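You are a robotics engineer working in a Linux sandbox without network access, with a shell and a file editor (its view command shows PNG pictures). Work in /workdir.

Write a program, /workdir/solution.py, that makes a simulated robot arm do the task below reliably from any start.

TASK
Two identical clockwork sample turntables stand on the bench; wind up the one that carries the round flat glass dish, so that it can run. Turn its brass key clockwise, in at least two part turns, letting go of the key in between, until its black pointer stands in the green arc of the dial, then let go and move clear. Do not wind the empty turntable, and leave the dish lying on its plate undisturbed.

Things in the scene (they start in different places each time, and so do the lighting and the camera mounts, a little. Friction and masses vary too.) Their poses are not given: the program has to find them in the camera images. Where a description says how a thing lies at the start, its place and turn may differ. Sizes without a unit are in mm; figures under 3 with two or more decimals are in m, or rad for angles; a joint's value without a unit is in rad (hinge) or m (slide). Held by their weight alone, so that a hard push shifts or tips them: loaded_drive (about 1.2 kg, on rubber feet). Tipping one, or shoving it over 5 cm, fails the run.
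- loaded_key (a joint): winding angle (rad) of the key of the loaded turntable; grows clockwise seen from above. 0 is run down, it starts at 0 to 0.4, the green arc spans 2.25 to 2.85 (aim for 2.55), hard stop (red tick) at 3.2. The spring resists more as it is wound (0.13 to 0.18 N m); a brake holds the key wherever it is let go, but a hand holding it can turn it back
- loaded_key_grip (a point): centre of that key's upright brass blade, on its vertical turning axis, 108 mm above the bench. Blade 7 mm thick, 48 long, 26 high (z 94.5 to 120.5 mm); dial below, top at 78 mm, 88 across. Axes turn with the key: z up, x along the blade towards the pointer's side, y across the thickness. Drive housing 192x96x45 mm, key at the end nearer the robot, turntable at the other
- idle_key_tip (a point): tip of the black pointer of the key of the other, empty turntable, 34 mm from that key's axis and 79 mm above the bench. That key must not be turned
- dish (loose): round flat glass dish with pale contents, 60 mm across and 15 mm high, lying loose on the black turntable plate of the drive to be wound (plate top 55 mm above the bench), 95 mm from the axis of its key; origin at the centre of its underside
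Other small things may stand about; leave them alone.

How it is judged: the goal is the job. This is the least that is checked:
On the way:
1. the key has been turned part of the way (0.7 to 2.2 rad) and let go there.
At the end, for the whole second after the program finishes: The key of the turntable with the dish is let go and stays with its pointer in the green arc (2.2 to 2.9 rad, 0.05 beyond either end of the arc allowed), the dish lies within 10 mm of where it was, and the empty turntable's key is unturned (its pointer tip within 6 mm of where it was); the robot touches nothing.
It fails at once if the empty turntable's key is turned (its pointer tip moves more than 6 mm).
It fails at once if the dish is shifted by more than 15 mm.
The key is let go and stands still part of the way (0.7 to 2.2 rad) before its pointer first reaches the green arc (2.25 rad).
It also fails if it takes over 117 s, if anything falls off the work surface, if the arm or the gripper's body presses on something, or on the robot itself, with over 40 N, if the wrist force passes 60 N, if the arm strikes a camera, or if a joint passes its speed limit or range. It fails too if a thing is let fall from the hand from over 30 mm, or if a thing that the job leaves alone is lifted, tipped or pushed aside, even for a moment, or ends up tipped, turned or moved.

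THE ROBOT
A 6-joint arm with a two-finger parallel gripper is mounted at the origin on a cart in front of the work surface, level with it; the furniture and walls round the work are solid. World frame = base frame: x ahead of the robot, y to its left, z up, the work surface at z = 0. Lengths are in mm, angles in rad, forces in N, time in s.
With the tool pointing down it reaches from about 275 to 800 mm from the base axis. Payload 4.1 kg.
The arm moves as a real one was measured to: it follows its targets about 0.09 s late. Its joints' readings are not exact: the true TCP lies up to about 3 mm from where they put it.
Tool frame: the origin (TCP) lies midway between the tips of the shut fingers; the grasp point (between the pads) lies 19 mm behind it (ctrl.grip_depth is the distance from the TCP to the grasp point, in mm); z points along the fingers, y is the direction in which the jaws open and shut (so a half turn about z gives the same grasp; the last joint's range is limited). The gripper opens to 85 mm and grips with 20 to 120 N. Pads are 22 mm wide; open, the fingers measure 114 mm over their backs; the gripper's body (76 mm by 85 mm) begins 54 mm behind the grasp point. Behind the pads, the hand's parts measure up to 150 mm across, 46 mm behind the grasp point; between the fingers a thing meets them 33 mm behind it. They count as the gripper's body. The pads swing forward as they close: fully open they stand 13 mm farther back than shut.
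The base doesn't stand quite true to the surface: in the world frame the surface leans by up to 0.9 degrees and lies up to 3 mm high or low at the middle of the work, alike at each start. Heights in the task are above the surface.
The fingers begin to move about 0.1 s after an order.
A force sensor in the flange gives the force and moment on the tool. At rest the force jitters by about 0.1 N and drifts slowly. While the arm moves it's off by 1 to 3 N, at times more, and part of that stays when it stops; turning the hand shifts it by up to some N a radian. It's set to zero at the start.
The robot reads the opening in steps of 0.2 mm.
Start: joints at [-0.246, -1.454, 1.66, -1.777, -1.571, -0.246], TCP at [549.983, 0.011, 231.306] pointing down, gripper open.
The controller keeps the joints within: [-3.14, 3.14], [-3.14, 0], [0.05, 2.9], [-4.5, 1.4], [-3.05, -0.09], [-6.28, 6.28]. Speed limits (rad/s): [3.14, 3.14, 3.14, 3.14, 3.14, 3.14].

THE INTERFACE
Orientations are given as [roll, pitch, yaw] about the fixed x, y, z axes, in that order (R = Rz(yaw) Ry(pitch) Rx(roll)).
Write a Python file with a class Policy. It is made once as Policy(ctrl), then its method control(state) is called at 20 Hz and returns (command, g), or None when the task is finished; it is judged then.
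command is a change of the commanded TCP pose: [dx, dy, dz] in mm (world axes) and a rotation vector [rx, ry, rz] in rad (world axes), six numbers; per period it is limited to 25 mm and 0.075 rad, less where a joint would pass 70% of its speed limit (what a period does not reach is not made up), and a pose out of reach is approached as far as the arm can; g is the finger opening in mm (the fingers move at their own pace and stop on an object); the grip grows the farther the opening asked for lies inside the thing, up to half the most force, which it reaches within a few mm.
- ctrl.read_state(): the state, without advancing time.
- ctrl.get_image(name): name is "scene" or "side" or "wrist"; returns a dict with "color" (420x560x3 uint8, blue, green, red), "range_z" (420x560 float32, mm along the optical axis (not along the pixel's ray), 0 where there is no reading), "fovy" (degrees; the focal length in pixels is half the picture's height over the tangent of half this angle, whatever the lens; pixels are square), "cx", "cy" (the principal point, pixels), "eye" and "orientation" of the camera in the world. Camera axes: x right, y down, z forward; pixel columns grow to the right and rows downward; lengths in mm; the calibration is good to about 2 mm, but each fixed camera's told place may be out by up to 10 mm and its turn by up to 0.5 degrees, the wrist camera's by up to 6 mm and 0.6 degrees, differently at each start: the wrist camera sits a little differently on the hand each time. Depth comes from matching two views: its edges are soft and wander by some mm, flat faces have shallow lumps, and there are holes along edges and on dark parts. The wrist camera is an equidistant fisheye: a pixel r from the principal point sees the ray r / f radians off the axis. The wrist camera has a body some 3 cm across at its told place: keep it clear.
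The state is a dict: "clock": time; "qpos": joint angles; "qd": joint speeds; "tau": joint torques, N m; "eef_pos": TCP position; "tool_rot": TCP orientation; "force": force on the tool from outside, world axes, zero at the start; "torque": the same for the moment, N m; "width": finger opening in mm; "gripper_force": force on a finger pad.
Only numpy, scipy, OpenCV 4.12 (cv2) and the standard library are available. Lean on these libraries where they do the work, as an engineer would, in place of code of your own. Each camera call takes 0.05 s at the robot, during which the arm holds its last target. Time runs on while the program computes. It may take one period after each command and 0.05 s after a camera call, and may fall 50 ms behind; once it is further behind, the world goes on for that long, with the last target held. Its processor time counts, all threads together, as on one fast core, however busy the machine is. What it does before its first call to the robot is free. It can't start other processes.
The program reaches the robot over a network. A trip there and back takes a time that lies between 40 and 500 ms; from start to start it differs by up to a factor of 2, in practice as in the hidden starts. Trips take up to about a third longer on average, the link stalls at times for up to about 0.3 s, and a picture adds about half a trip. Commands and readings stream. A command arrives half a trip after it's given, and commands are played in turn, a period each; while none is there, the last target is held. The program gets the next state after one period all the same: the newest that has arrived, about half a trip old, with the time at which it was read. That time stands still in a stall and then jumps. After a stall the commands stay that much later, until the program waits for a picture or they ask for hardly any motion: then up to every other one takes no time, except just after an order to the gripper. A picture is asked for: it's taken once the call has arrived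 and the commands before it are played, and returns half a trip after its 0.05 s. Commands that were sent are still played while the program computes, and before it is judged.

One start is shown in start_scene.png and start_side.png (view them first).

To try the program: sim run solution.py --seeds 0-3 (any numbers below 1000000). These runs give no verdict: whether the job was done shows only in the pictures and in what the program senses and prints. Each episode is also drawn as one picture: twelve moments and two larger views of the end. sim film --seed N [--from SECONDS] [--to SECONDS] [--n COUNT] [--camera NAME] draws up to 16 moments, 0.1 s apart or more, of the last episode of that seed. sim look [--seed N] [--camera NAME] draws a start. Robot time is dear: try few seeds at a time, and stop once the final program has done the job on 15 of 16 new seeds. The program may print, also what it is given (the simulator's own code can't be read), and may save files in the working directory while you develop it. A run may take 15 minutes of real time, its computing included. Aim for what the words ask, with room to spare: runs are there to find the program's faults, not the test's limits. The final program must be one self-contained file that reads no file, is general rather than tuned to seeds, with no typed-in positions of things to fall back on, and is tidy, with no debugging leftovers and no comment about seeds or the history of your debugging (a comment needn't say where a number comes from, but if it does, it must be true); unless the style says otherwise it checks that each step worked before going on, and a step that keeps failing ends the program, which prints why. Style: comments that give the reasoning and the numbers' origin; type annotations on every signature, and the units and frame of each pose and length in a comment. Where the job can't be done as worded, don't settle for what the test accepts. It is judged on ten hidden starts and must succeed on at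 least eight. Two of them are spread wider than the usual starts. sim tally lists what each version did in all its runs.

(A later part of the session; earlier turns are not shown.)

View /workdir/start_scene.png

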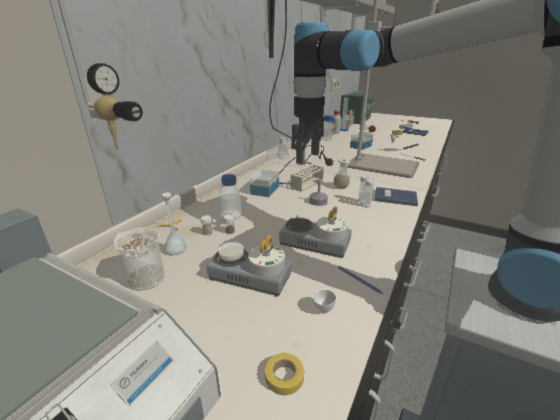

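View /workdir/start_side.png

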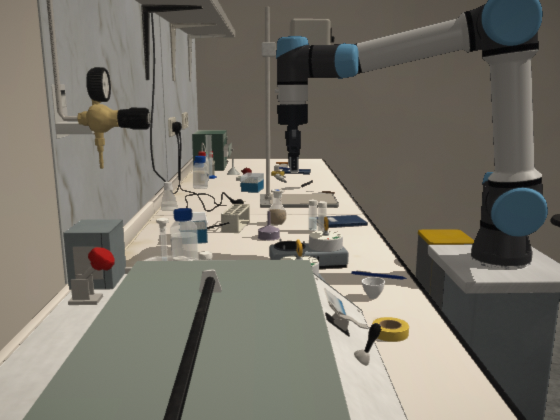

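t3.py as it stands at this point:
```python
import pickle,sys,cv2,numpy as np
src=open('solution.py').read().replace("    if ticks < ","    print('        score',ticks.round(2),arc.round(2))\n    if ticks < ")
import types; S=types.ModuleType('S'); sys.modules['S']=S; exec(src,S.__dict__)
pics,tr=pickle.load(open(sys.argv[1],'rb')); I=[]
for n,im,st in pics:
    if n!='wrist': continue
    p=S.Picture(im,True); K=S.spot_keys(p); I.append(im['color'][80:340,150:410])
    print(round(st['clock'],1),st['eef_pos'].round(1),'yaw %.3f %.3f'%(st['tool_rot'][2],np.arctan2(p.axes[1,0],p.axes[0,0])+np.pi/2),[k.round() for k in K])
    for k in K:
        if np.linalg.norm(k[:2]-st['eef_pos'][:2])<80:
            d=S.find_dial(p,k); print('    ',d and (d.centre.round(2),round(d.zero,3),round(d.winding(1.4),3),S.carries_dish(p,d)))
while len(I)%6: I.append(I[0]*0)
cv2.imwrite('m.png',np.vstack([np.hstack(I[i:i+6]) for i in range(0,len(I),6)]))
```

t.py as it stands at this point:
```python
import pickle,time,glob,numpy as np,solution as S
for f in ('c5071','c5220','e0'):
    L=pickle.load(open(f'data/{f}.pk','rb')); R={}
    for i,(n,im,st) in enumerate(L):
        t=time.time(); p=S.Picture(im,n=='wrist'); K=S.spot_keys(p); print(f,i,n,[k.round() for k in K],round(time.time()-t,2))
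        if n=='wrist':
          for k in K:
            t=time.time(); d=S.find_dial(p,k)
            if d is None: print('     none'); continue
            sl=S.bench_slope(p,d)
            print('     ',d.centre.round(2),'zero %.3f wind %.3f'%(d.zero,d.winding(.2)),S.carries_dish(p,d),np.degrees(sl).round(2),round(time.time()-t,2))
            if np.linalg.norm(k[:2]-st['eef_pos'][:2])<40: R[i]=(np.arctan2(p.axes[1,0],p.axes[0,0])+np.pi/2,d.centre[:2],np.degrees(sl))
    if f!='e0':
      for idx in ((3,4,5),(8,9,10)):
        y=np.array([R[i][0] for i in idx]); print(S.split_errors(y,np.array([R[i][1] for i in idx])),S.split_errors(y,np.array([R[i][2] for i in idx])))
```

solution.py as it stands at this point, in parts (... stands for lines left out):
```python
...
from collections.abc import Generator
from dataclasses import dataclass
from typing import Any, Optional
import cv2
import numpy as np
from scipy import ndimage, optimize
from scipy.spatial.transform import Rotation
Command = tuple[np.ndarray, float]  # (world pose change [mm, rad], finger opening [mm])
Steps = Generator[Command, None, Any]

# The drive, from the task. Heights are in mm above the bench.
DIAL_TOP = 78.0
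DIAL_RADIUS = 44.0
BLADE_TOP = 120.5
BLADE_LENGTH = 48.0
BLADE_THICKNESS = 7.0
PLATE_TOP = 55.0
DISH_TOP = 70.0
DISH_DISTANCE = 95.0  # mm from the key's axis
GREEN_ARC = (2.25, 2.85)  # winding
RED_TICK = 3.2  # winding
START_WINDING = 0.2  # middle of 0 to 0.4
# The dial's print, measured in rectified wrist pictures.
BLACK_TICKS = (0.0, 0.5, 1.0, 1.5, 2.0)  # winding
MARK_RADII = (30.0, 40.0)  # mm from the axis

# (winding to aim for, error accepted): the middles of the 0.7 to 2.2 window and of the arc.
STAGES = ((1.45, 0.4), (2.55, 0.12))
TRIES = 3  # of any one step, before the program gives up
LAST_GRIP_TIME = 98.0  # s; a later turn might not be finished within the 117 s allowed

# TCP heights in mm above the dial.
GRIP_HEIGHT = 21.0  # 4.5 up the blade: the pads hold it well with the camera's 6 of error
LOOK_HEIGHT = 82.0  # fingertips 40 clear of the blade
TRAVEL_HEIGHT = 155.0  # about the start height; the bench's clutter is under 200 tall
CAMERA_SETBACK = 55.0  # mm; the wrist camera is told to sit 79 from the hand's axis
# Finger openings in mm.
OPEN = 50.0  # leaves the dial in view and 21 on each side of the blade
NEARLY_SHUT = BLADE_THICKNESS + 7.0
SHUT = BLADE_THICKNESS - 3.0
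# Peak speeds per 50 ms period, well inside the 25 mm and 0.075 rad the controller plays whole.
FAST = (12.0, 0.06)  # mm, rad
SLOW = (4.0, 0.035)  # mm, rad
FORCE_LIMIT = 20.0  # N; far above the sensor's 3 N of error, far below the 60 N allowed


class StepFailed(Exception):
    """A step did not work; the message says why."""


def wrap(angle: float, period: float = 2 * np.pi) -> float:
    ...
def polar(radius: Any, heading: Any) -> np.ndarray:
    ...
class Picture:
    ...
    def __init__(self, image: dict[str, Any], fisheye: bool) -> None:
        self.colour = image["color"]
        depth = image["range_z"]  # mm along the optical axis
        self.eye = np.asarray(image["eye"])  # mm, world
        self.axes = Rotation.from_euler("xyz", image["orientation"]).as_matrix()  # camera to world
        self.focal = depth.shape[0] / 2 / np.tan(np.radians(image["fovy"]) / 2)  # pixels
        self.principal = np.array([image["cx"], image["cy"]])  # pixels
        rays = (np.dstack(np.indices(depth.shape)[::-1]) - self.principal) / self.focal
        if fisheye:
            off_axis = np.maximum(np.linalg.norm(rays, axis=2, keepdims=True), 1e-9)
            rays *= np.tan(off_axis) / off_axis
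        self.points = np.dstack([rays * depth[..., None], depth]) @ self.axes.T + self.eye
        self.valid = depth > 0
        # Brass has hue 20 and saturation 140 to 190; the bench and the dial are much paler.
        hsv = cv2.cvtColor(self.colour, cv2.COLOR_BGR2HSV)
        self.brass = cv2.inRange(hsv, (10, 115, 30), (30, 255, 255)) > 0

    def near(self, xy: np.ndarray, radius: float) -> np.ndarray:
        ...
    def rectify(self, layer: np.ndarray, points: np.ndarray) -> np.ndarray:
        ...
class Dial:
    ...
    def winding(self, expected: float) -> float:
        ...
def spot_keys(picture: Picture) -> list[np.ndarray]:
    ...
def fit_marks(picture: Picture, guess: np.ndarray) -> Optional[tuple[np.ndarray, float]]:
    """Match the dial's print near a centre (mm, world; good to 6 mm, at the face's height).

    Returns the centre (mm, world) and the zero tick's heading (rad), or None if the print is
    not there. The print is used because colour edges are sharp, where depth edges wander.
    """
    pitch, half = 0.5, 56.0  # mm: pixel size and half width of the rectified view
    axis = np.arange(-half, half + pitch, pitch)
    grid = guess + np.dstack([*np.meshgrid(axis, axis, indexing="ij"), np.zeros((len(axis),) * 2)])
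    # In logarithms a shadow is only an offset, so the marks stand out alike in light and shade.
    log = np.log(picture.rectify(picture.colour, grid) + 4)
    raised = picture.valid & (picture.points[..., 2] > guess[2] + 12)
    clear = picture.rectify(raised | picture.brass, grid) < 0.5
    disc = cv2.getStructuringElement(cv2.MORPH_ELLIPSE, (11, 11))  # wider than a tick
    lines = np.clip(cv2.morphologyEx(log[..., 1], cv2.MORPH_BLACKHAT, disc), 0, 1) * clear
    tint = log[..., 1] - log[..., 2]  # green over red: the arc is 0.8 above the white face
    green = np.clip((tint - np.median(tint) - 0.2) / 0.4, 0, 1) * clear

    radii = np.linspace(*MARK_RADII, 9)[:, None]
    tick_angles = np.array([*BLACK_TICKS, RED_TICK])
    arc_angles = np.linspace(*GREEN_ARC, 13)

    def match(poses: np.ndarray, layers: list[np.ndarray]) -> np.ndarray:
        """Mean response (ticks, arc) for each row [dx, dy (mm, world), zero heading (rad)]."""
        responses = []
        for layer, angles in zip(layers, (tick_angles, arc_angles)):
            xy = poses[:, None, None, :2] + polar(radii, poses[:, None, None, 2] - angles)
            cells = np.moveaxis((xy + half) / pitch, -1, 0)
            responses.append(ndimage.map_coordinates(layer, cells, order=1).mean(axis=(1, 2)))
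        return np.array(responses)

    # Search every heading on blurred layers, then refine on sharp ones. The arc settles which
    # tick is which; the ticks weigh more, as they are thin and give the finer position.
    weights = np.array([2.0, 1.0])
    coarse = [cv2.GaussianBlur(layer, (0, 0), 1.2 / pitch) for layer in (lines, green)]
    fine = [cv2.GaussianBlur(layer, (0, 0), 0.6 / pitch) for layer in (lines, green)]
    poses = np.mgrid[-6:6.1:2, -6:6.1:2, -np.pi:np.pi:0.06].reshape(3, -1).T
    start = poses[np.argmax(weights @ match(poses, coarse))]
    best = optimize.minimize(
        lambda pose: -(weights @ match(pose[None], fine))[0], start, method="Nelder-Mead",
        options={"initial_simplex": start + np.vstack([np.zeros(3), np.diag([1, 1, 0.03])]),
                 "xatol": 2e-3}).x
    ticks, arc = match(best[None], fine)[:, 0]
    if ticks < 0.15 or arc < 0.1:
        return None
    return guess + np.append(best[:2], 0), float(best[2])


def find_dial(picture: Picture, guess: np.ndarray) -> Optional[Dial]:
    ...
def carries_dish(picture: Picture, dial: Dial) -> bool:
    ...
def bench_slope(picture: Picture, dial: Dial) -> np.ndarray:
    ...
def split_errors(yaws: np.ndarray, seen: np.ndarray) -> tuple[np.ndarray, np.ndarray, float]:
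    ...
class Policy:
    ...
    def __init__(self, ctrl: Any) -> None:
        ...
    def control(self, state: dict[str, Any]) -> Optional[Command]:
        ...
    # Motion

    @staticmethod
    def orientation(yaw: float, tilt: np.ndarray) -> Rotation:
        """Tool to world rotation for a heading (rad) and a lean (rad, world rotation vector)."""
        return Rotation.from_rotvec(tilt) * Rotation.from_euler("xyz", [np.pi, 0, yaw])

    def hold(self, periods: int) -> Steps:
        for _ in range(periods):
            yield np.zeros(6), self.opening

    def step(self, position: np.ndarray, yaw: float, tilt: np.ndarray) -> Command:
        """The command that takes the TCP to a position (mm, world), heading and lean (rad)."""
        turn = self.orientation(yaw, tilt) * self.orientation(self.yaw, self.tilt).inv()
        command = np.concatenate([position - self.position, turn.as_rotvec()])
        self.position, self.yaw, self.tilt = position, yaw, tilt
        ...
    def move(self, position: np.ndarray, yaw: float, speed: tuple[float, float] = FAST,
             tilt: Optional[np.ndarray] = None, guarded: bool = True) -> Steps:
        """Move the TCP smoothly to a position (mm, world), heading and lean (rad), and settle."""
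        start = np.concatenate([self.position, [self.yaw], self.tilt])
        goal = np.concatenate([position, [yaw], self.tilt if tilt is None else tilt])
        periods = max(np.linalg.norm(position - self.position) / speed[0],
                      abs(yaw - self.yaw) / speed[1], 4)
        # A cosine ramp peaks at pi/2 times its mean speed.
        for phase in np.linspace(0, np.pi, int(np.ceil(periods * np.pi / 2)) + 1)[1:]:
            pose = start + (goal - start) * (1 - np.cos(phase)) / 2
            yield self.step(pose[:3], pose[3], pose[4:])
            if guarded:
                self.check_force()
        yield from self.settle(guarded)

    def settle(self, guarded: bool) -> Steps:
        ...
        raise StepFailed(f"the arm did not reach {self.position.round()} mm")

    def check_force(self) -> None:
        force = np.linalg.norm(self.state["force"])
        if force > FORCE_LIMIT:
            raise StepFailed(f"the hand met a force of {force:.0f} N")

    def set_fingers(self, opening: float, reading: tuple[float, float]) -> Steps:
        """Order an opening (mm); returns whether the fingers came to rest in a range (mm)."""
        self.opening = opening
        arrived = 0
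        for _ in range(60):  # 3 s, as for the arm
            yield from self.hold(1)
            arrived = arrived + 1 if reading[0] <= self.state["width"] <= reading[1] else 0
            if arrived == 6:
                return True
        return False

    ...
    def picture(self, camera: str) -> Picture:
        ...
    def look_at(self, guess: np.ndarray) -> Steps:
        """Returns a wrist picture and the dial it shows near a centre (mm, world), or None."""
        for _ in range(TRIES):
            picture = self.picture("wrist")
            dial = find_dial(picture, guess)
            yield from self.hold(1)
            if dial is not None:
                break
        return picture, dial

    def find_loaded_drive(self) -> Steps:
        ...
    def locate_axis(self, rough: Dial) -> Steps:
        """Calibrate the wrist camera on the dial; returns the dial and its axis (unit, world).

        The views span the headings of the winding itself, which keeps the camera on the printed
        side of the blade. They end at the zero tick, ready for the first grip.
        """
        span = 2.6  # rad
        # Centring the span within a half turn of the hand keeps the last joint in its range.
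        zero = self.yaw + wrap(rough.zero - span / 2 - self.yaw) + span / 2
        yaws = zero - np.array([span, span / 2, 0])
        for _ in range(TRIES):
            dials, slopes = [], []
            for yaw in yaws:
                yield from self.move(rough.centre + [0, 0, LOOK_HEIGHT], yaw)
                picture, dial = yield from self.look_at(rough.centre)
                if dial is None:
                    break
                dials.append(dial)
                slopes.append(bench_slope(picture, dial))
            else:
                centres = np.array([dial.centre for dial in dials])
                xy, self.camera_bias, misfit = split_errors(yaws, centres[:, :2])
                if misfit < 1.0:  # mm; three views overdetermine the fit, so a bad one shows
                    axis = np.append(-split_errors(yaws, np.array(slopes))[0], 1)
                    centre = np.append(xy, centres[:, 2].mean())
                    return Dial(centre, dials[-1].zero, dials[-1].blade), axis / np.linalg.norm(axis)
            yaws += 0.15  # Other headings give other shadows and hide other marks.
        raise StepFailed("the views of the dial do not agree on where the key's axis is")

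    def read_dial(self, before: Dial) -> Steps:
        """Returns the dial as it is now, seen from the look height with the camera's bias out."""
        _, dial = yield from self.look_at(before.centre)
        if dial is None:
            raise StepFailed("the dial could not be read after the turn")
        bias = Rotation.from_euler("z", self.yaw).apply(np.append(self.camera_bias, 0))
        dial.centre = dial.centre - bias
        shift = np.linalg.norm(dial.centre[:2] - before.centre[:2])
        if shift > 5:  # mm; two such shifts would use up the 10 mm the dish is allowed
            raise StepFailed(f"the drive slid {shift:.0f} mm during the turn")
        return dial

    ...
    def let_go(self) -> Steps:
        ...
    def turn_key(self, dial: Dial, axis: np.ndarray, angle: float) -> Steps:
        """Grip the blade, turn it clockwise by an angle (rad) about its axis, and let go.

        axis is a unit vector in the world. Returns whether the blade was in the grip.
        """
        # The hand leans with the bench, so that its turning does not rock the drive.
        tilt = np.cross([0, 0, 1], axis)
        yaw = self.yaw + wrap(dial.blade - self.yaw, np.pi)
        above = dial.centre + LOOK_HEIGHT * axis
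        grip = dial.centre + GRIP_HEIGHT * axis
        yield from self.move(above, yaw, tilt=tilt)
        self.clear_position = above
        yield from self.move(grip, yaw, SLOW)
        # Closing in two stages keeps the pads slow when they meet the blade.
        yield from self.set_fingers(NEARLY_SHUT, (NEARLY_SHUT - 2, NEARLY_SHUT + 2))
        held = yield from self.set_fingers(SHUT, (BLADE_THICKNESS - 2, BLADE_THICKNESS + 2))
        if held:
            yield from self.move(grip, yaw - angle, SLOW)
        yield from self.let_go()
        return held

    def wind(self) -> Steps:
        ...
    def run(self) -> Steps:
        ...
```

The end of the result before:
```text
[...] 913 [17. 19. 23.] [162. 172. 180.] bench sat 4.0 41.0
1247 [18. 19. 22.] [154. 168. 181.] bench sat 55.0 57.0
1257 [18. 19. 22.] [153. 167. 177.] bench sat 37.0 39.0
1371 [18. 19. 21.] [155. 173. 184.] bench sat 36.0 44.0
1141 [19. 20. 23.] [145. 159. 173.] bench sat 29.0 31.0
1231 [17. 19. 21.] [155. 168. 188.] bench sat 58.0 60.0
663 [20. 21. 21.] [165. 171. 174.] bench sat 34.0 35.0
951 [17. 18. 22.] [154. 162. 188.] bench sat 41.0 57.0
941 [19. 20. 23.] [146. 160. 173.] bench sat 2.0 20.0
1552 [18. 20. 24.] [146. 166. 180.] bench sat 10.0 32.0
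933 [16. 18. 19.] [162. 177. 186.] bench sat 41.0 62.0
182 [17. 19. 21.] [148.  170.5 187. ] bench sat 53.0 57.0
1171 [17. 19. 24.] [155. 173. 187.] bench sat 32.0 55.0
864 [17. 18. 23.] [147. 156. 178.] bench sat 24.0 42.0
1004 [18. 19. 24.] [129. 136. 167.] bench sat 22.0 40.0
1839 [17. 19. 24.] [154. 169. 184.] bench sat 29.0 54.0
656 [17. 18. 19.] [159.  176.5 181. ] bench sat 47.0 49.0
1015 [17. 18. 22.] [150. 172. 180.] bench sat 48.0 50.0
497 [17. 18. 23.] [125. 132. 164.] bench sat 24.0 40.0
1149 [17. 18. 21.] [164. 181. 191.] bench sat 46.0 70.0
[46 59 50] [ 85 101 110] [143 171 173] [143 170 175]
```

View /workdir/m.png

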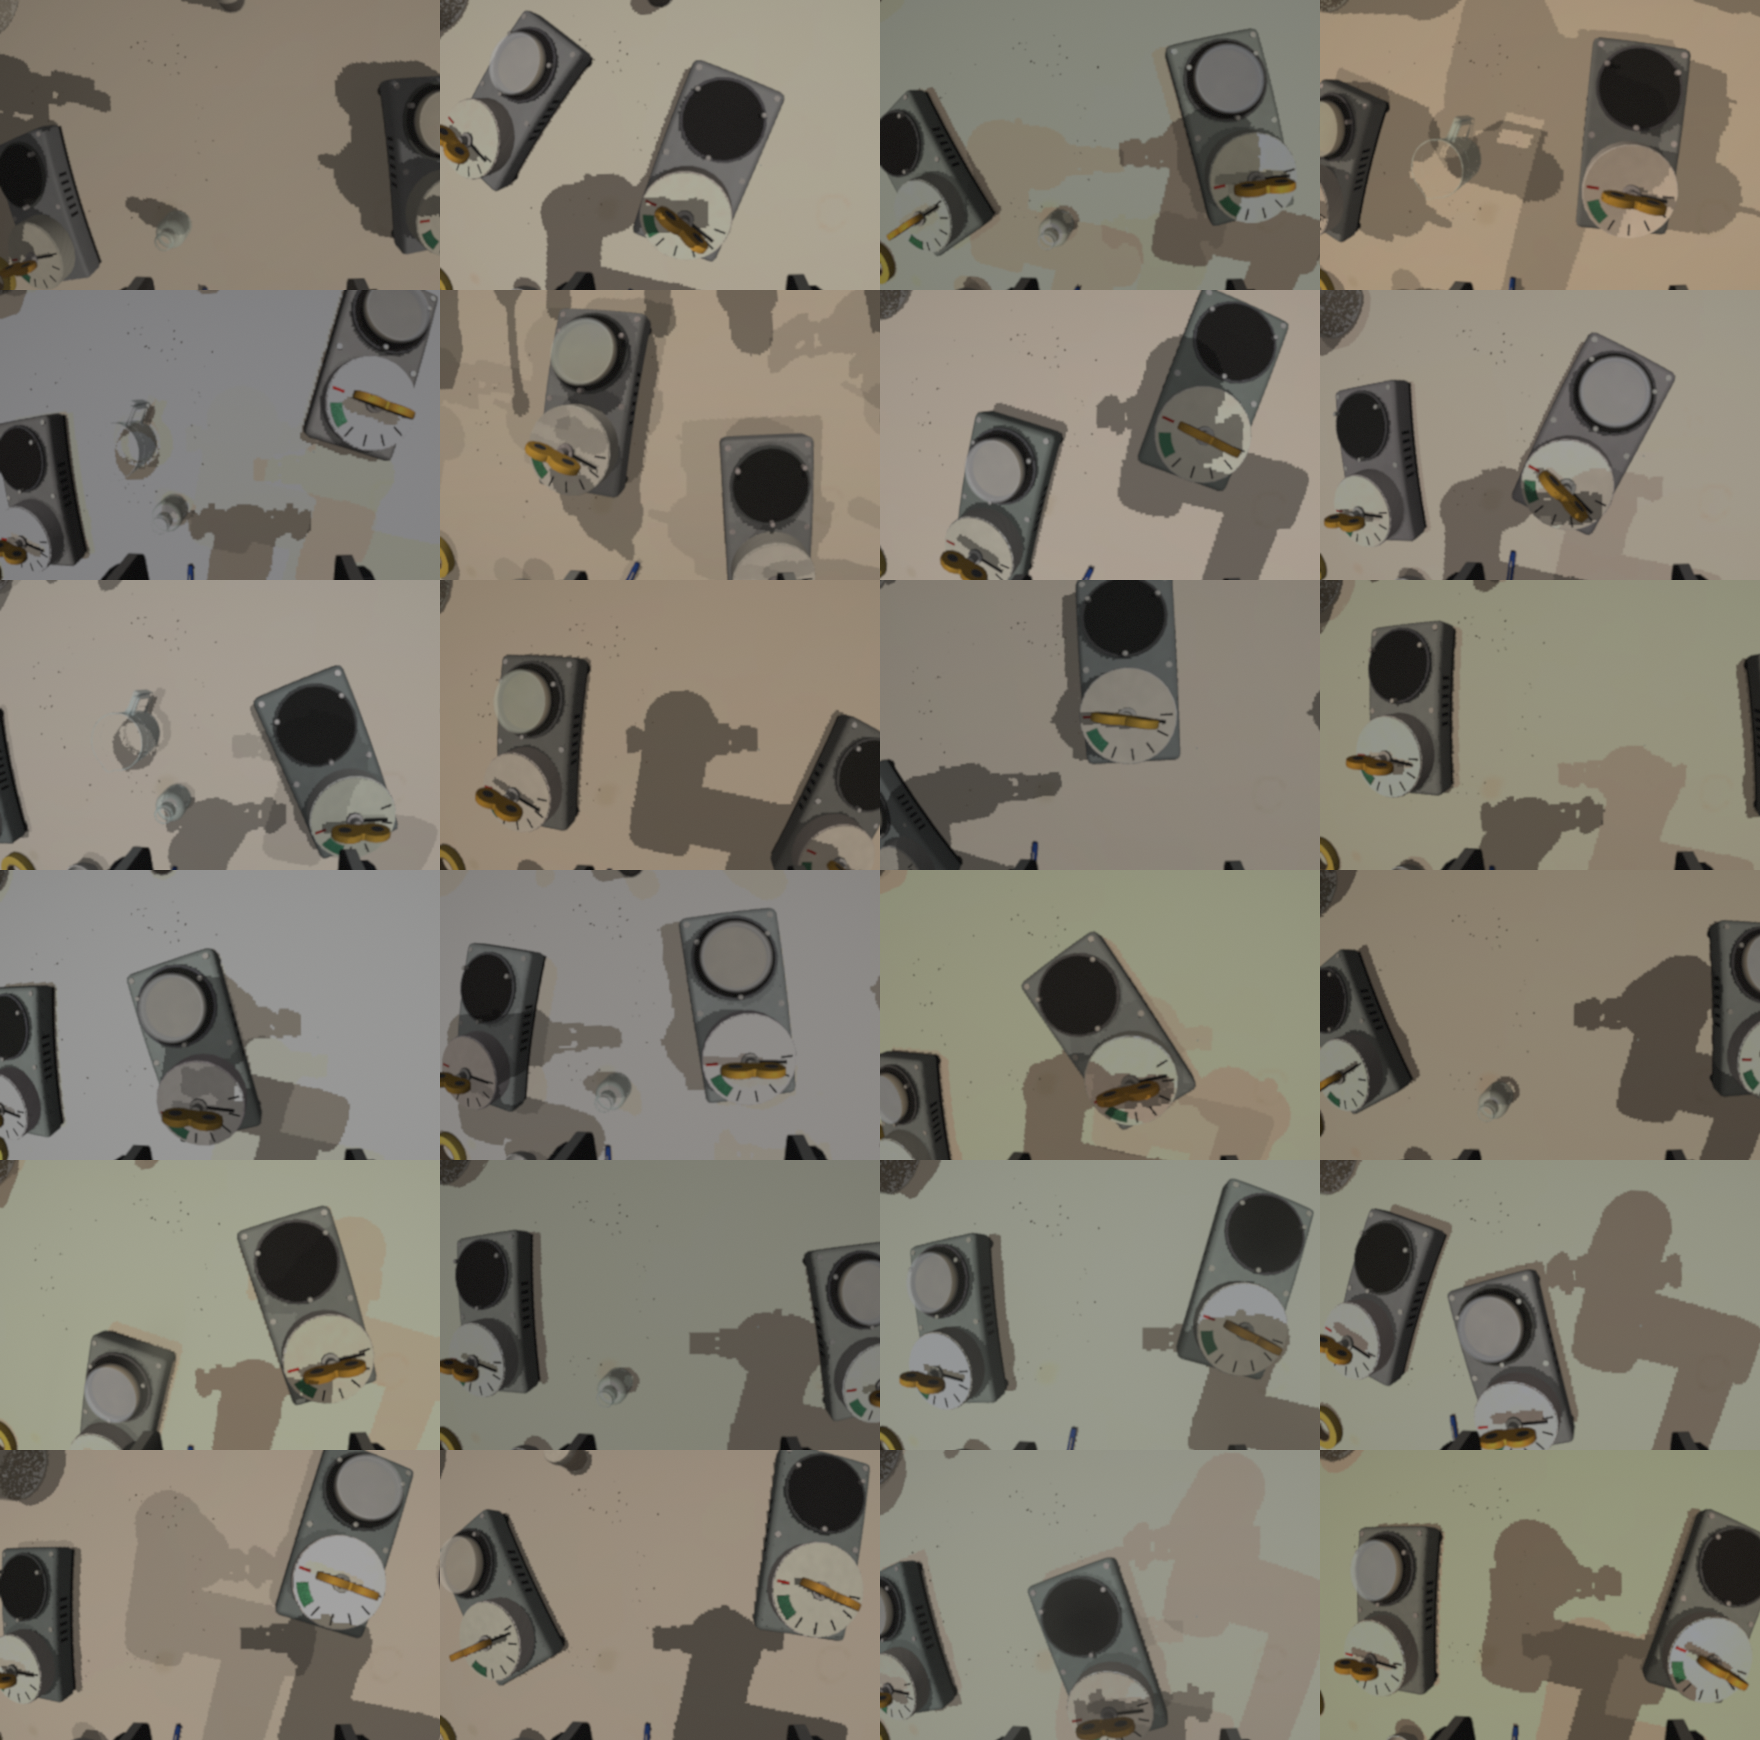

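```bash
cd /workdir; python3 - <<'E'
s=open('solution.py').read()
def rep(a,b):
    global s
    assert s.count(a)==1,a
    s=s.replace(a,b)
rep("# Brass has hue 20 and saturation 140 to 190; the bench and the dial are much paler.","# Measured: brass has hue 16 to 25 and saturation over 120, the bench under 75.")
rep("(10, 115, 30), (30, 255, 255)","(10, 95, 30), (32, 255, 255)")
rep('''    tint = log[..., 1] - log[..., 2]  # green over red: the arc is 0.8 above the white face
    green = np.clip((tint - np.median(tint) - 0.2) / 0.4, 0, 1) * clear
''','''    # Green over red. The arc stands 0.2 to 0.8 above the face, depending on paint and light, so
    # it sets its own scale: it covers 4% of the face, and the greenest 1% lies within it.
    tint = cv2.GaussianBlur(log[..., 1] - log[..., 2], (0, 0), 1)
    face = clear & (np.linalg.norm(grid - guess, axis=2) < MARK_RADII[1])
    if not face.any():
        return None
    white, greenest = np.percentile(tint[face], [50, 99])
    green = np.clip(2 * (tint - white) / max(greenest - white, 0.15) - 0.6, 0, 1) * clear
''')
rep('''        for _ in range(TRIES):
            picture = self.picture("wrist")
            dial = find_dial(picture, guess)
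            yield from self.hold(1)
            if dial is not None:
''','''        for attempt in range(TRIES):
            if attempt:  # Another heading gives other shadows and hides other marks.
                yield from self.move(self.position, self.yaw + 0.25)
            picture = self.picture("wrist")
            dial = find_dial(picture, guess)
            if dial is not None:
''')
a=s.index("        yaws = zero - np.array"); b=s.index("    def read_dial")
s=s[:a]+'''        for attempt in range(TRIES):
            dials, yaws, slopes = [], [], []
            for yaw in zero - np.array([span, span / 2, 0]) + 0.2 * attempt:
                yield from self.move(rough.centre + [0, 0, LOOK_HEIGHT], yaw)
                picture, dial = yield from self.look_at(rough.centre)
                if dial is None:
                    break
                dials.append(dial)
                yaws.append(self.yaw)
                slopes.append(bench_slope(picture, dial))
            else:
                centres = np.array([dial.centre for dial in dials])
                xy, self.camera_bias, misfit = split_errors(np.array(yaws), centres[:, :2])
                # Three views overdetermine the fit, so a bad one shows; good ones agree to 0.3 mm.
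                if misfit < 1.0 and all(abs(wrap(d.zero - dial.zero)) < 0.06 for d in dials):
                    axis = np.append(-split_errors(np.array(yaws), np.array(slopes))[0], 1)
                    dial.centre = np.append(xy, centres[:, 2].mean())
                    return dial, axis / np.linalg.norm(axis)
        raise StepFailed("the views of the dial do not agree on where the key's axis is")

'''+s[b:]
rep('''        if shift > 5:  # mm; two such shifts would use up the 10 mm the dish is allowed
            raise StepFailed(f"the drive slid {shift:.0f} mm during the turn")
''','''        swing = abs(wrap(dial.zero - before.zero)) * DISH_DISTANCE  # mm, at the dish
        if max(shift, swing) > 5:  # mm; twice this would use up the 10 mm the dish is allowed
            raise StepFailed(f"the drive moved {max(shift, swing):.0f} mm during the turn")
''')
open('solution.py','w').write(s)
E
python3 t3.py data/r22610.pk | grep -v yaw | paste - -; python3 t3.py data/r20821.pk| grep -v yaw | paste - -; python3 t.py | grep -v "^c5\|^e0" 
cat > tr.py <<'E'
import pickle,sys,numpy as np
pics,tr=pickle.load(open(sys.argv[1],'rb'))
for st,p,y,o in tr[::4]:
    if o<40: print('%.2f'%st['clock'],o,'w %.1f g %.1f'%(st['width'],st['gripper_force']),st['force'].round(1),st['torque'].round(2),(st['eef_pos']-p).round(2),'%.3f'%st['tool_rot'][2])
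E
python3 tr.py data/r20821.pk
```

```text
        score 0.32 0.68	     (array([585.73, -33.43,  77.14]), -1.434, 0.325, True)
        score 0.34 0.69	     (array([592.96, -33.47,  77.09]), -1.435, 0.312, True)
        score 0.37 0.7	     (array([588.87, -42.33,  77.27]), -1.436, 0.316, True)
        score 0.45 0.7	     (array([593.65, -39.06,  77.38]), -1.436, 0.308, True)
        score 0.45 0.7	     (array([593.64, -38.96,  77.38]), -1.435, 0.31, True)
        score 0.46 0.7	     (array([593.65, -39.08,  77.39]), -1.436, 0.314, True)
        score 0.38 0.7	     (array([589.56, -42.36,  77.31]), -1.436, 0.316, True)
        score 0.46 0.71	     (array([593.86, -38.33,  77.32]), -1.437, 0.315, True)
        score 0.46 0.71	     (array([593.87, -38.36,  77.32]), -1.437, 0.317, True)
        score 0.46 0.7	     (array([593.86, -38.39,  77.37]), -1.437, 0.32, True)
        score 0.39 0.7	     (array([590.3 , -42.27,  77.38]), -1.436, 0.317, True)
        score 0.46 0.71	     (array([593.91, -37.65,  77.32]), -1.437, 0.319, True)
        score 0.45 0.7	     (array([593.92, -37.64,  77.3 ]), -1.437, 0.312, True)
        score 0.46 0.71	     (array([593.9 , -37.6 ,  77.31]), -1.436, 0.318, True)
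        score 0.32 0.65	     (array([573.23,   0.74,  78.47]), -1.246, 0.301, False)
        score 0.37 0.64	     (array([576.42,   6.34,  78.33]), -1.248, 0.301, False)
        score 0.33 0.65	     (array([516.92, 281.32,  79.85]), -1.945, 0.022, True)
        score 0.44 0.71	     (array([521.13, 272.56,  79.89]), -1.946, 0.016, True)
        score 0.54 0.69	     (array([522.75, 278.31,  80.02]), -1.943, -0.001, True)
        score 0.41 0.69	     (array([517.83, 281.37,  79.77]), -1.945, 0.017, True)
        score 0.5 0.7	     (array([522.95, 277.41,  79.87]), -1.944, 1.444, True)
        score 0.52 0.68	     (array([521.23, 272.74,  79.84]), -1.945, 2.544, True)
      [503.65  21.37  75.29] zero -1.734 wind 0.044 False [-0.4 -0.3] 0.17
      [503.82  21.83  75.42] zero -1.732 wind 0.042 False [-0.39 -0.29] 0.17
      [503.87  22.24  75.26] zero -1.731 wind 0.047 False [-0.4  -0.27] 0.16
      [506.29  31.89  75.19] zero -1.728 wind 0.051 False [-0.8   0.27] 0.16
      [515.42  29.62  75.52] zero -1.729 wind 0.051 False [-0.27  0.67] 0.17
      [515.43  30.32  75.69] zero -1.730 wind 0.041 False [-0.29  0.66] 0.16
      [475.78 363.95  77.16] zero -1.550 wind 0.097 True [-0.33  0.76] 0.17
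     none
      [475.73 363.2   77.06] zero -1.552 wind 0.107 True [-0.33  0.76] 0.16
      [466.71 365.82  76.75] zero -1.543 wind 0.107 True [-0.87  0.37] 0.17
      [464.39 356.15  76.78] zero -1.547 wind 0.106 True [-0.47 -0.19] 0.17
(array([509.7302722 ,  25.97494406]), array([-5.8193253 , -3.61360348]), 0.1890657840199031) (array([-0.33721943,  0.19978138]), array([-0.06726266, -0.46939306]), 0.004760645908789439)
(array([470.10513859, 359.79671722]), array([-5.78820556, -3.48516567]), 0.2502535971540255) (array([-0.39925943,  0.28738955]), array([-0.07579047, -0.47375157]), 0.008898002457899064)
     none
      [ 520.58 -133.11   70.89] zero -1.188 wind 0.351 False [-0.29  0.48] 0.17
      [ 519.71 -132.48   71.74] zero -1.189 wind 0.313 False [-0.29  0.45] 0.17
      [ 519.62 -132.86   72.12] zero -1.186 wind 0.333 False [-0.3   0.46] 0.17
      [ 528.05 -131.31   72.15] zero -1.192 wind 0.328 False [-0.03  0.12] 0.16
      [ 529.79 -139.71   72.4 ] zero -1.192 wind 0.333 False [-0.34 -0.16] 0.17
      [ 529.78 -139.92   71.95] zero -1.191 wind 0.305 False [-0.36 -0.15] 0.17
     none
      [673.1  222.91  72.05] zero -2.131 wind 0.305 True [-0.38 -0.05] 0.16
      [673.14 223.09  72.54] zero -2.133 wind 0.284 True [-0.37 -0.06] 0.17
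      [671.49 231.44  72.39] zero -2.133 wind 0.295 True [-0.04  0.22] 0.16
      [662.95 229.7   72.31] zero -2.134 wind 0.291 True [-0.3   0.55] 0.17
(array([ 524.68396635, -136.3113309 ]), array([-5.05817087,  3.40190803]), 0.06876752382551206) (array([-0.32432305,  0.14995285]), array([0.02260413, 0.30584594]), 0.009269377410500237)
(array([668.08249474, 226.38449831]), array([-5.08350075,  3.33688005]), 0.0744602189502665) (array([-0.33446878,  0.24672933]), array([0.03318894, 0.30309303]), 0.0067379966291376565)
      [573.19   0.73  78.47] zero -1.245 wind 0.285 False [-0.39  0.7 ] 0.15
     none
      [573.89   2.36  77.74] zero -1.247 wind 0.300 False [-0.37  0.74] 0.12
      [512.61 276.19  81.74] zero -1.944 wind 0.043 True [-0.44  0.72] 0.12
      [574.71   1.84  76.43] zero -1.248 wind 0.293 False [-0.44  0.76] 0.12
      [513.39 275.63  80.68] zero -1.945 wind 0.017 True [-0.43  0.75] 0.13
20.67 14.0 w 50.0 g 0.0 [ 4.2 -8.4 -0.2] [-0.3  -0.15 -0.04] [ 0.02 -0.01  0.01] -1.959
20.83 14.0 w 50.0 g 0.0 [ 4.1 -8.6  0.2] [-0.3  -0.16 -0.03] [0.   0.02 0.  ] -1.959
21.02 14.0 w 40.5 g 0.0 [ 4.1 -8.3 -0.3] [-0.29 -0.15 -0.03] [ 0.01  0.01 -0.  ] -1.959
21.26 14.0 w 13.9 g 0.0 [ 4.2 -8.6 -0.2] [-0.26 -0.15 -0.04] [0.02 0.02 0.02] -1.959
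21.44 4.0 w 13.9 g 0.0 [ 4.1 -8.4  0. ] [-0.3  -0.15 -0.03] [-0.01 -0.   -0.02] -1.959
21.66 4.0 w 13.9 g 0.0 [ 4.1 -8.4 -0.2] [-0.28 -0.14 -0.03] [0.02 0.   0.02] -1.959
21.86 4.0 w 13.9 g 0.0 [ 4.2 -8.7 -0.2] [-0.3  -0.14 -0.04] [0.02 0.   0.02] -1.959
22.07 4.0 w 5.6 g 59.4 [ 3.2 -8.8  2.4] [-0.37  0.14 -0.09] [0.03 0.02 0.12] -1.959
22.15 4.0 w 5.6 g 59.4 [ 2.6 -8.6  2.1] [-0.37  0.15 -0.11] [0.04 0.02 0.15] -1.959
22.48 4.0 w 5.6 g 59.4 [ 3.3 -8.7  2.1] [-0.36  0.15 -0.1 ] [0.03 0.03 0.12] -1.959
22.62 4.0 w 5.6 g 59.4 [ 3.  -8.7  2.2] [-0.38  0.13 -0.09] [0.04 0.02 0.16] -1.959
22.86 4.0 w 5.6 g 59.4 [ 3.2 -8.2  2.1] [-0.39  0.15  0.11] [0.04 0.03 0.14] -1.969
23.05 4.0 w 5.6 g 59.4 [ 1.9 -9.5  2.9] [-0.42  0.16  0.09] [0.05 0.02 0.15] -2.003
23.26 4.0 w 5.6 g 59.4 [ 1.6 -8.7  2.4] [-0.38  0.19  0.1 ] [0.03 0.03 0.15] -2.066
23.46 4.0 w 5.6 g 59.4 [ 1.8 -9.2  2.7] [-0.41  0.18  0.11] [0.04 0.01 0.16] -2.150
23.64 4.0 w 5.6 g 59.4 [  0.9 -10.3   2.1] [-0.46  0.18  0.12] [0.04 0.   0.14] -2.244
23.88 4.0 w 5.6 g 59.4 [  0.8 -10.3   2.8] [-0.46  0.2   0.13] [0.03 0.02 0.16] -2.383
24.06 4.0 w 5.6 g 59.4 [  0.3 -10.7   1. ] [-0.49  0.22  0.14] [0.04 0.02 0.15] -2.502
24.06 4.0 w 5.6 g 59.4 [  0.3 -10.7   1. ] [-0.49  0.22  0.14] [0.04 0.02 0.15] -2.502
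24.47 4.0 w 5.6 g 59.4 [ -1.3 -11.4   2.6] [-0.5   0.25  0.13] [0.03 0.02 0.14] -2.726
24.66 4.0 w 5.6 g 59.4 [ -1.8 -10.4   2.6] [-0.49  0.29  0.15] [0.04 0.02 0.14] -2.818
24.83 4.0 w 5.6 g 59.4 [ -2.  -11.    1.9] [-0.49  0.28  0.16] [0.04 0.02 0.14] -2.934
25.07 4.0 w 5.6 g 59.4 [ -2.5 -11.    1.9] [-0.51  0.32  0.16] [0.03 0.01 0.14] -3.077
25.24 4.0 w 5.6 g 59.4 [ -3.3 -12.    2.4] [-0.5   0.34  0.17] [0.04 0.01 0.15] 3.112
25.45 4.0 w 5.6 g 59.4 [ -3.6 -10.8   2.2] [-0.49  0.34  0.16] [0.05 0.02 0.16] 3.018
25.67 4.0 w 5.6 g 59.4 [ -4.2 -11.    2.5] [-0.49  0.37  0.18] [0.05 0.01 0.15] 2.946
25.87 4.0 w 5.6 g 59.4 [ -4.7 -10.7   2.6] [-0.5   0.37  0.17] [0.04 0.02 0.14] 2.905
26.06 4.0 w 5.6 g 59.4 [ -4.6 -10.9   3.4] [-0.52  0.37  0.18] [0.04 0.01 0.14] 2.890
30.60 14.0 w 50.0 g 0.0 [ -3.  -10.6   0.4] [-0.34  0.12  0.03] [-0.01  0.02  0.09] 2.895
30.80 14.0 w 50.0 g 0.0 [ -3.2 -10.3  -0. ] [-0.35  0.1   0.03] [0.01 0.01 0.  ] 2.895
30.98 14.0 w 50.0 g 0.0 [ -3.4 -10.5   0.4] [-0.34  0.1   0.03] [ 0.   -0.01 -0.02] 2.894
31.20 14.0 w 19.2 g 0.0 [ -3.  -10.2   0.3] [-0.36  0.09  0.03] [0.01 0.01 0.01] 2.894
31.39 14.0 w 13.9 g 0.0 [ -3.2 -10.3   0.5] [-0.35  0.1   0.03] [-0.01  0.02  0.01] 2.895
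31.60 4.0 w 13.9 g 0.0 [ -3.  -10.4   0.2] [-0.35  0.09  0.02] [0.02 0.01 0.02] 2.894
31.80 4.0 w 13.9 g 0.0 [ -3.1 -10.6   0.5] [-0.36  0.09  0.04] [ 0.01  0.01 -0.01] 2.894
31.95 4.0 w 13.4 g 0.0 [ -3.3 -10.1   0.4] [-0.36  0.08  0.03] [0.01 0.01 0.02] 2.894
32.17 4.0 w 5.6 g 59.5 [-3.6 -9.6  2.4] [-0.24  0.29 -0.01] [0.05 0.09 0.16] 2.895
32.38 4.0 w 5.6 g 59.5 [-3.7 -9.7  2. ] [-0.25  0.28 -0.  ] [0.03 0.1  0.15] 2.895
32.60 4.0 w 5.6 g 59.5 [-3.8 -9.6  2.6] [-0.23  0.27 -0.03] [0.05 0.1  0.15] 2.895
32.80 4.0 w 5.6 g 59.4 [-3.8 -9.9  2.3] [-0.27  0.28  0.12] [0.04 0.08 0.15] 2.892
32.98 4.0 w 5.6 g 59.5 [-4.5 -9.8  2.8] [-0.28  0.29  0.2 ] [0.07 0.08 0.17] 2.867
33.20 4.0 w 5.6 g 59.4 [-4.3 -9.7  2.3] [-0.26  0.31  0.2 ] [0.05 0.09 0.13] 2.803
33.38 4.0 w 5.6 g 59.4 [-5.  -8.9  2.2] [-0.25  0.31  0.18] [0.05 0.1  0.16] 2.721
33.59 4.0 w 5.6 g 59.4 [-5.1 -9.   1.8] [-0.24  0.32  0.2 ] [0.04 0.1  0.14] 2.605
33.75 4.0 w 5.6 g 59.5 [-5.6 -8.7  1.4] [-0.2   0.36  0.22] [0.05 0.1  0.14] 2.504
33.97 4.0 w 5.6 g 59.5 [-6.8 -8.2  1.6] [-0.19  0.36  0.22] [0.05 0.08 0.15] 2.356
34.19 4.0 w 5.6 g 59.4 [-6.9 -7.5  1.6] [-0.18  0.36  0.2 ] [0.04 0.1  0.15] 2.203
34.40 4.0 w 5.6 g 59.4 [-6.7 -6.9  1.5] [-0.14  0.37  0.22] [0.03 0.11 0.15] 2.079
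34.55 4.0 w 5.6 g 59.4 [-7.8 -6.1  2.8] [-0.14  0.4   0.23] [0.04 0.1  0.15] 1.993
34.73 4.0 w 5.6 g 59.4 [-7.1 -5.7  2.4] [-0.09  0.39  0.23] [0.03 0.1  0.14] 1.905
34.98 4.0 w 5.6 g 59.4 [-7.1 -5.1  1.5] [-0.07  0.38  0.23] [0.04 0.09 0.14] 1.823
35.18 4.0 w 5.6 g 59.4 [-7.4 -4.7  1.6] [-0.08  0.38  0.24] [0.05 0.09 0.14] 1.793
```

```bash
cd /workdir; python3 - <<'E'
s=open('solution.py').read()
def rep(a,b):
    global s
    assert s.count(a)==1,a
    s=s.replace(a,b)
rep('''NEARLY_SHUT = BLADE_THICKNESS + 7.0
SHUT = BLADE_THICKNESS - 3.0
''','''SHUT = 2.0  # far enough inside the blade for the full grip
HOLDING = (4.0, 9.0)  # readings that mean a grip: the 7 thick blade reads 5.6 when squeezed
''')
rep("BLADE_THICKNESS = 7.0\n","")
rep('''FORCE_LIMIT = 20.0  # N; far above the sensor's 3 N of error, far below the 60 N allowed
''','''# The force may change this much during a move before it counts as a collision.
FORCE_LIMIT = 12.0  # N; well above the sensor's 3 N of error, well below the 60 N allowed
FORCE_PER_TURN = 10.0  # N/rad more: turning the hand shifts the zero, by 6 N/rad as measured
''')
a=s.index("        # A cosine ramp"); b=s.index("    def set_fingers")
s=s[:a]+'''        force_at_start = np.array(self.state["force"])

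        def check_force() -> None:
            change = np.linalg.norm(self.state["force"] - force_at_start)
            if guarded and change > FORCE_LIMIT + FORCE_PER_TURN * abs(self.yaw - start[3]):
                raise StepFailed(f"the hand met a force of {change:.0f} N")

        # A cosine ramp peaks at pi/2 times its mean speed.
        for phase in np.linspace(0, np.pi, int(np.ceil(periods * np.pi / 2)) + 1)[1:]:
            pose = start + (goal - start) * (1 - np.cos(phase)) / 2
            yield self.step(pose[:3], pose[3], pose[4:])
            check_force()
        for _ in range(PATIENCE):
            yield self.stay()
            check_force()
            if self.arrived():
                return
        raise StepFailed(f"the arm did not reach {self.position.round()} mm")

    def arrived(self) -> bool:
        """Whether the readings, which come late, show the arm at rest at its target."""
        reached = Rotation.from_euler("xyz", self.state["tool_rot"])
        return bool(np.linalg.norm(self.state["eef_pos"] - self.position) < 1.0
                    and (reached * self.orientation(self.yaw, self.tilt).inv()).magnitude() < 0.01
                    and np.abs(self.state["qd"]).max() < 0.02)

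'''+s[b:]
rep('''    def hold(self, periods: int) -> Steps:
        for _ in range(periods):
            yield np.zeros(6), self.opening
''','''    def stay(self) -> Command:
        return np.zeros(6), self.opening
''')
rep('''        arrived = 0
        for _ in range(60):  # 3 s, as for the arm
            yield from self.hold(1)
            arrived = arrived + 1 if reading[0] <= self.state["width"] <= reading[1] else 0
            if arrived == 6:
                return True
        return False
''','''        since = None  # s: the time of the first of an unbroken run of readings in the range
        for _ in range(PATIENCE):
            yield self.stay()
            if not reading[0] <= self.state["width"] <= reading[1]:
                since = None
            elif since is None:
                since = self.state["clock"]
            elif self.state["clock"] - since > 0.3:  # fingers only passing through are quicker
                return True
        return False
''')
rep('''        # Closing in two stages keeps the pads slow when they meet the blade.
        yield from self.set_fingers(NEARLY_SHUT, (NEARLY_SHUT - 2, NEARLY_SHUT + 2))
        held = yield from self.set_fingers(SHUT, (BLADE_THICKNESS - 2, BLADE_THICKNESS + 2))
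''','''        held = yield from self.set_fingers(SHUT, HOLDING)
''')
rep("LAST_GRIP_TIME =","PATIENCE = 80  # periods (4 s) to wait for the robot: several slowest trips plus a stall\nLAST_GRIP_TIME =")
open('solution.py','w').write(s)
E
cat solution.py devtail.py > dev.py; sim run dev.py --seeds 1-1; sim run dev.py --seeds 38-38;  sim run dev.py --seeds 20-20; sim run dev.py --seeds 35-35
```

```text
seed 1: ran (34.48 s, 0.23 s of it while the program computed)
  peaks (forces smoothed over 0.04 s; joint_speed as a share of its limit): {'wrist_N': 3.23, 'joint_speed': 0.38}
  printed:
    t 13.5 [589.08 -37.44  77.3 ] zero -1.436 wind 0.320 [ 0.33 -0.18] [-3.6  3.3] turn 1.13
      shift [-0.03 -0.19 -0.03] dzero -0.002
    key let go at 1.44 rad (aim 1.45)
    t 22.8 [589.05 -37.63  77.27] zero -1.438 wind 1.444 [ 0.33 -0.18] [-3.6  3.3] turn 1.11
      shift [ 0.05  0.16 -0.03] dzero 0.003
    key let go at 2.56 rad (aim 2.55)
    done: the pointer is in the green arc and the hand is clear
    data/r22610.pk
seed 1 drawn, picture: /workdir/pics/film_7_1.png
1 run
seed 38: ran (43.93 s, 0.32 s of it while the program computed)
  peaks (forces smoothed over 0.04 s; joint_speed as a share of its limit): {'wrist_N': 3.29, 'joint_speed': 0.37}
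  printed:
    t 19.5 [538.4  221.02  78.05] zero -1.541 wind 0.264 [ 0.37 -0.25] [-4.3 -2.1] turn 1.19
      shift [-0.07 -0.12 -0.07] dzero 0.000
    key let go at 1.45 rad (aim 1.45)
    t 30.2 [538.33 220.9   77.99] zero -1.540 wind 1.452 [ 0.37 -0.25] [-4.3 -2.1] turn 1.10
      shift [ 0.02  0.27 -0.02] dzero 0.003
    key let go at 2.56 rad (aim 2.55)
    done: the pointer is in the green arc and the hand is clear
    data/r21013.pk
seed 38 drawn, picture: /workdir/pics/film_8_38.png
1 run
seed 20: ran (40.5 s, 0.21 s of it while the program computed)
  peaks (forces smoothed over 0.04 s; joint_speed as a share of its limit): {'wrist_N': 3.49, 'joint_speed': 0.37}
  printed:
    t 15.3 [ 528.66 -192.99   79.1 ] zero -1.407 wind 0.021 [ 0.32 -0.13] [-1.1 -1. ] turn 1.43
      shift [ 0.09  0.01 -0.01] dzero 0.002
    key let go at 1.43 rad (aim 1.45)
    t 26.2 [ 528.74 -192.98   79.08] zero -1.405 wind 1.434 [ 0.32 -0.13] [-1.1 -1. ] turn 1.12
      shift [-0.06  0.04 -0.01] dzero 0.000
    key let go at 2.55 rad (aim 2.55)
    done: the pointer is in the green arc and the hand is clear
    data/r19655.pk
seed 20 drawn, picture: /workdir/pics/film_9_20.png
1 run
seed 35: ran (36.49 s, 0.18 s of it while the program computed)
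  peaks (forces smoothed over 0.04 s; joint_speed as a share of its limit): {'wrist_N': 2.99, 'joint_speed': 0.37}
  printed:
    t 14.1 [ 558.35 -194.02   73.3 ] zero -1.499 wind 0.133 [ 0.31 -0.12] [-4.7 -1.6] turn 1.32
      shift [-0.06  0.   -0.06] dzero 0.001
    key let go at 1.44 rad (aim 1.45)
    t 24.0 [ 558.29 -194.02   73.24] zero -1.498 wind 1.437 [ 0.31 -0.12] [-4.7 -1.6] turn 1.11
      shift [0.14 0.08 0.03] dzero -0.000
    key let go at 2.53 rad (aim 2.55)
    done: the pointer is in the green arc and the hand is clear
    data/r19726.pk
seed 35 drawn, picture: /workdir/pics/film_10_35.png
1 run
```

```bash
cd /workdir; for f in r21013 r19655 r19726; do python3 t3.py data/$f.pk | grep -v yaw | paste - -; done; python3 - <<'E'
import pickle,numpy as np,solution as S,glob,cv2
for f in glob.glob('data/r*.pk'):
    pics,tr=pickle.load(open(f,'rb'))
    for n,im,st in pics[:2]:
        p=S.Picture(im,n=='wrist'); z=p.points[...,2]
        print(f,n,[(k.round().tolist(),int((p.near(k,40)&p.brass&(z>83)).sum()),int((p.near(k,44)&~p.brass&(abs(z-78)<20)).sum())) for k in S.spot_keys(p)])
    for n,im,st in pics[2:4]:
        p=S.Picture(im,True)
        for k in S.spot_keys(p):
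            if abs(np.linalg.norm(k[:2]-st['eef_pos'][:2])-55)<15:
                d=S.find_dial(p,k); pl=p.near(d.centre[:2]+S.polar(95,d.zero+np.pi/2),20)
                print('    plate',pl.sum(),np.median(p.points[pl][:,2])-d.centre[2]+78,np.median(p.colour[pl])/np.median(p.colour[p.near(d.centre,44)&~p.brass]))
E
```

View /workdir/pics/film_9_20.png

```text
        score 0.28 0.75	     (array([574.97, -86.39,  76.2 ]), -1.839, 0.154, False)
        score 0.32 0.75	     (array([536.17, 225.37,  77.53]), -1.538, 0.268, True)
        score 0.36 0.76	     (array([542.53, 218.61,  78.11]), -1.539, 0.283, True)
        score 0.42 0.67	     (array([541.82, 224.3 ,  78.15]), -1.541, 0.268, True)
        score 0.41 0.76	     (array([536.13, 225.23,  77.91]), -1.541, 0.264, True)
        score 0.46 0.76	     (array([542.22, 223.65,  77.99]), -1.54, 1.452, True)
        score 0.44 0.71	     (array([542.57, 218.95,  77.97]), -1.538, 2.56, True)
        score 0.32 0.69	     (array([ 528.32, -191.22,   78.89]), -1.406, 0.037, True)
        score 0.39 0.73	     (array([ 530.21, -193.17,   79.12]), -1.403, 0.027, True)
        score 0.48 0.73	     (array([ 529.21, -191.62,   79.2 ]), -1.406, 0.028, True)
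        score 0.37 0.73	     (array([ 527.46, -192.01,   78.97]), -1.407, 0.021, True)
        score 0.44 0.73	     (array([ 529.54, -191.67,   79.08]), -1.405, 1.434, True)
        score 0.42 0.67	     (array([ 530.21, -193.05,   79.07]), -1.405, 2.547, True)
        score 0.34 0.64	     (array([ 557.76, -188.9 ,   73.55]), -1.498, 0.142, True)
        score 0.43 0.72	     (array([ 562.44, -196.98,   73.31]), -1.498, 0.145, True)
        score 0.48 0.71	     (array([ 562.12, -190.84,   73.43]), -1.498, 0.14, True)
        score 0.38 0.72	     (array([ 556.44, -189.44,   73.15]), -1.499, 0.133, True)
        score 0.52 0.73	     (array([ 562.59, -191.51,   73.24]), -1.498, 1.437, True)
        score 0.5 0.7	     (array([ 562.62, -196.63,   73.28]), -1.498, 2.529, True)
data/r22610.pk wrist [([587.0, -33.0, 77.0], 685, 6241)]
data/r22610.pk scene [([594.0, -36.0, 67.0], 58, 291), ([534.0, 347.0, 70.0], 194, 919)]
    plate 1310 73.78652914499756 0.9300699300699301
data/r19726.pk wrist [([558.0, -189.0, 72.0], 477, 4257), ([548.0, 260.0, 76.0], 156, 2775)]
data/r19726.pk scene [([558.0, -213.0, 79.0], 24, 182), ([545.0, 272.0, 76.0], 67, 811)]
    plate 1347 74.06131964750239 1.5753424657534247
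data/r19655.pk wrist [([530.0, -190.0, 78.0], 641, 4270), ([482.0, 267.0, 81.0], 352, 3109)]
data/r19655.pk scene [([519.0, -197.0, 84.0], 14, 246), ([473.0, 274.0, 83.0], 103, 1022)]
    plate 1350 74.0282001023001 1.118811881188119
data/r21013.pk wrist [([575.0, -89.0, 76.0], 453, 5866), ([535.0, 214.0, 77.0], 493, 3627)]
data/r21013.pk scene [([569.0, -92.0, 78.0], 69, 353), ([531.0, 221.0, 80.0], 117, 728)]
    plate 1239 55.145601416200634 0.39
    plate 1317 73.5364068604369 5.545454545454546
data/r20821.pk wrist [([575.0, -2.0, 78.0], 862, 5977), ([511.0, 268.0, 82.0], 445, 3044)]
data/r20821.pk scene [([572.0, -4.0, 73.0], 49, 350), ([512.0, 274.0, 76.0], 168, 932)]
    plate 1026 56.39850697406138 1.2608695652173914
    plate 1362 74.0749496848731 5.9523809523809526
```

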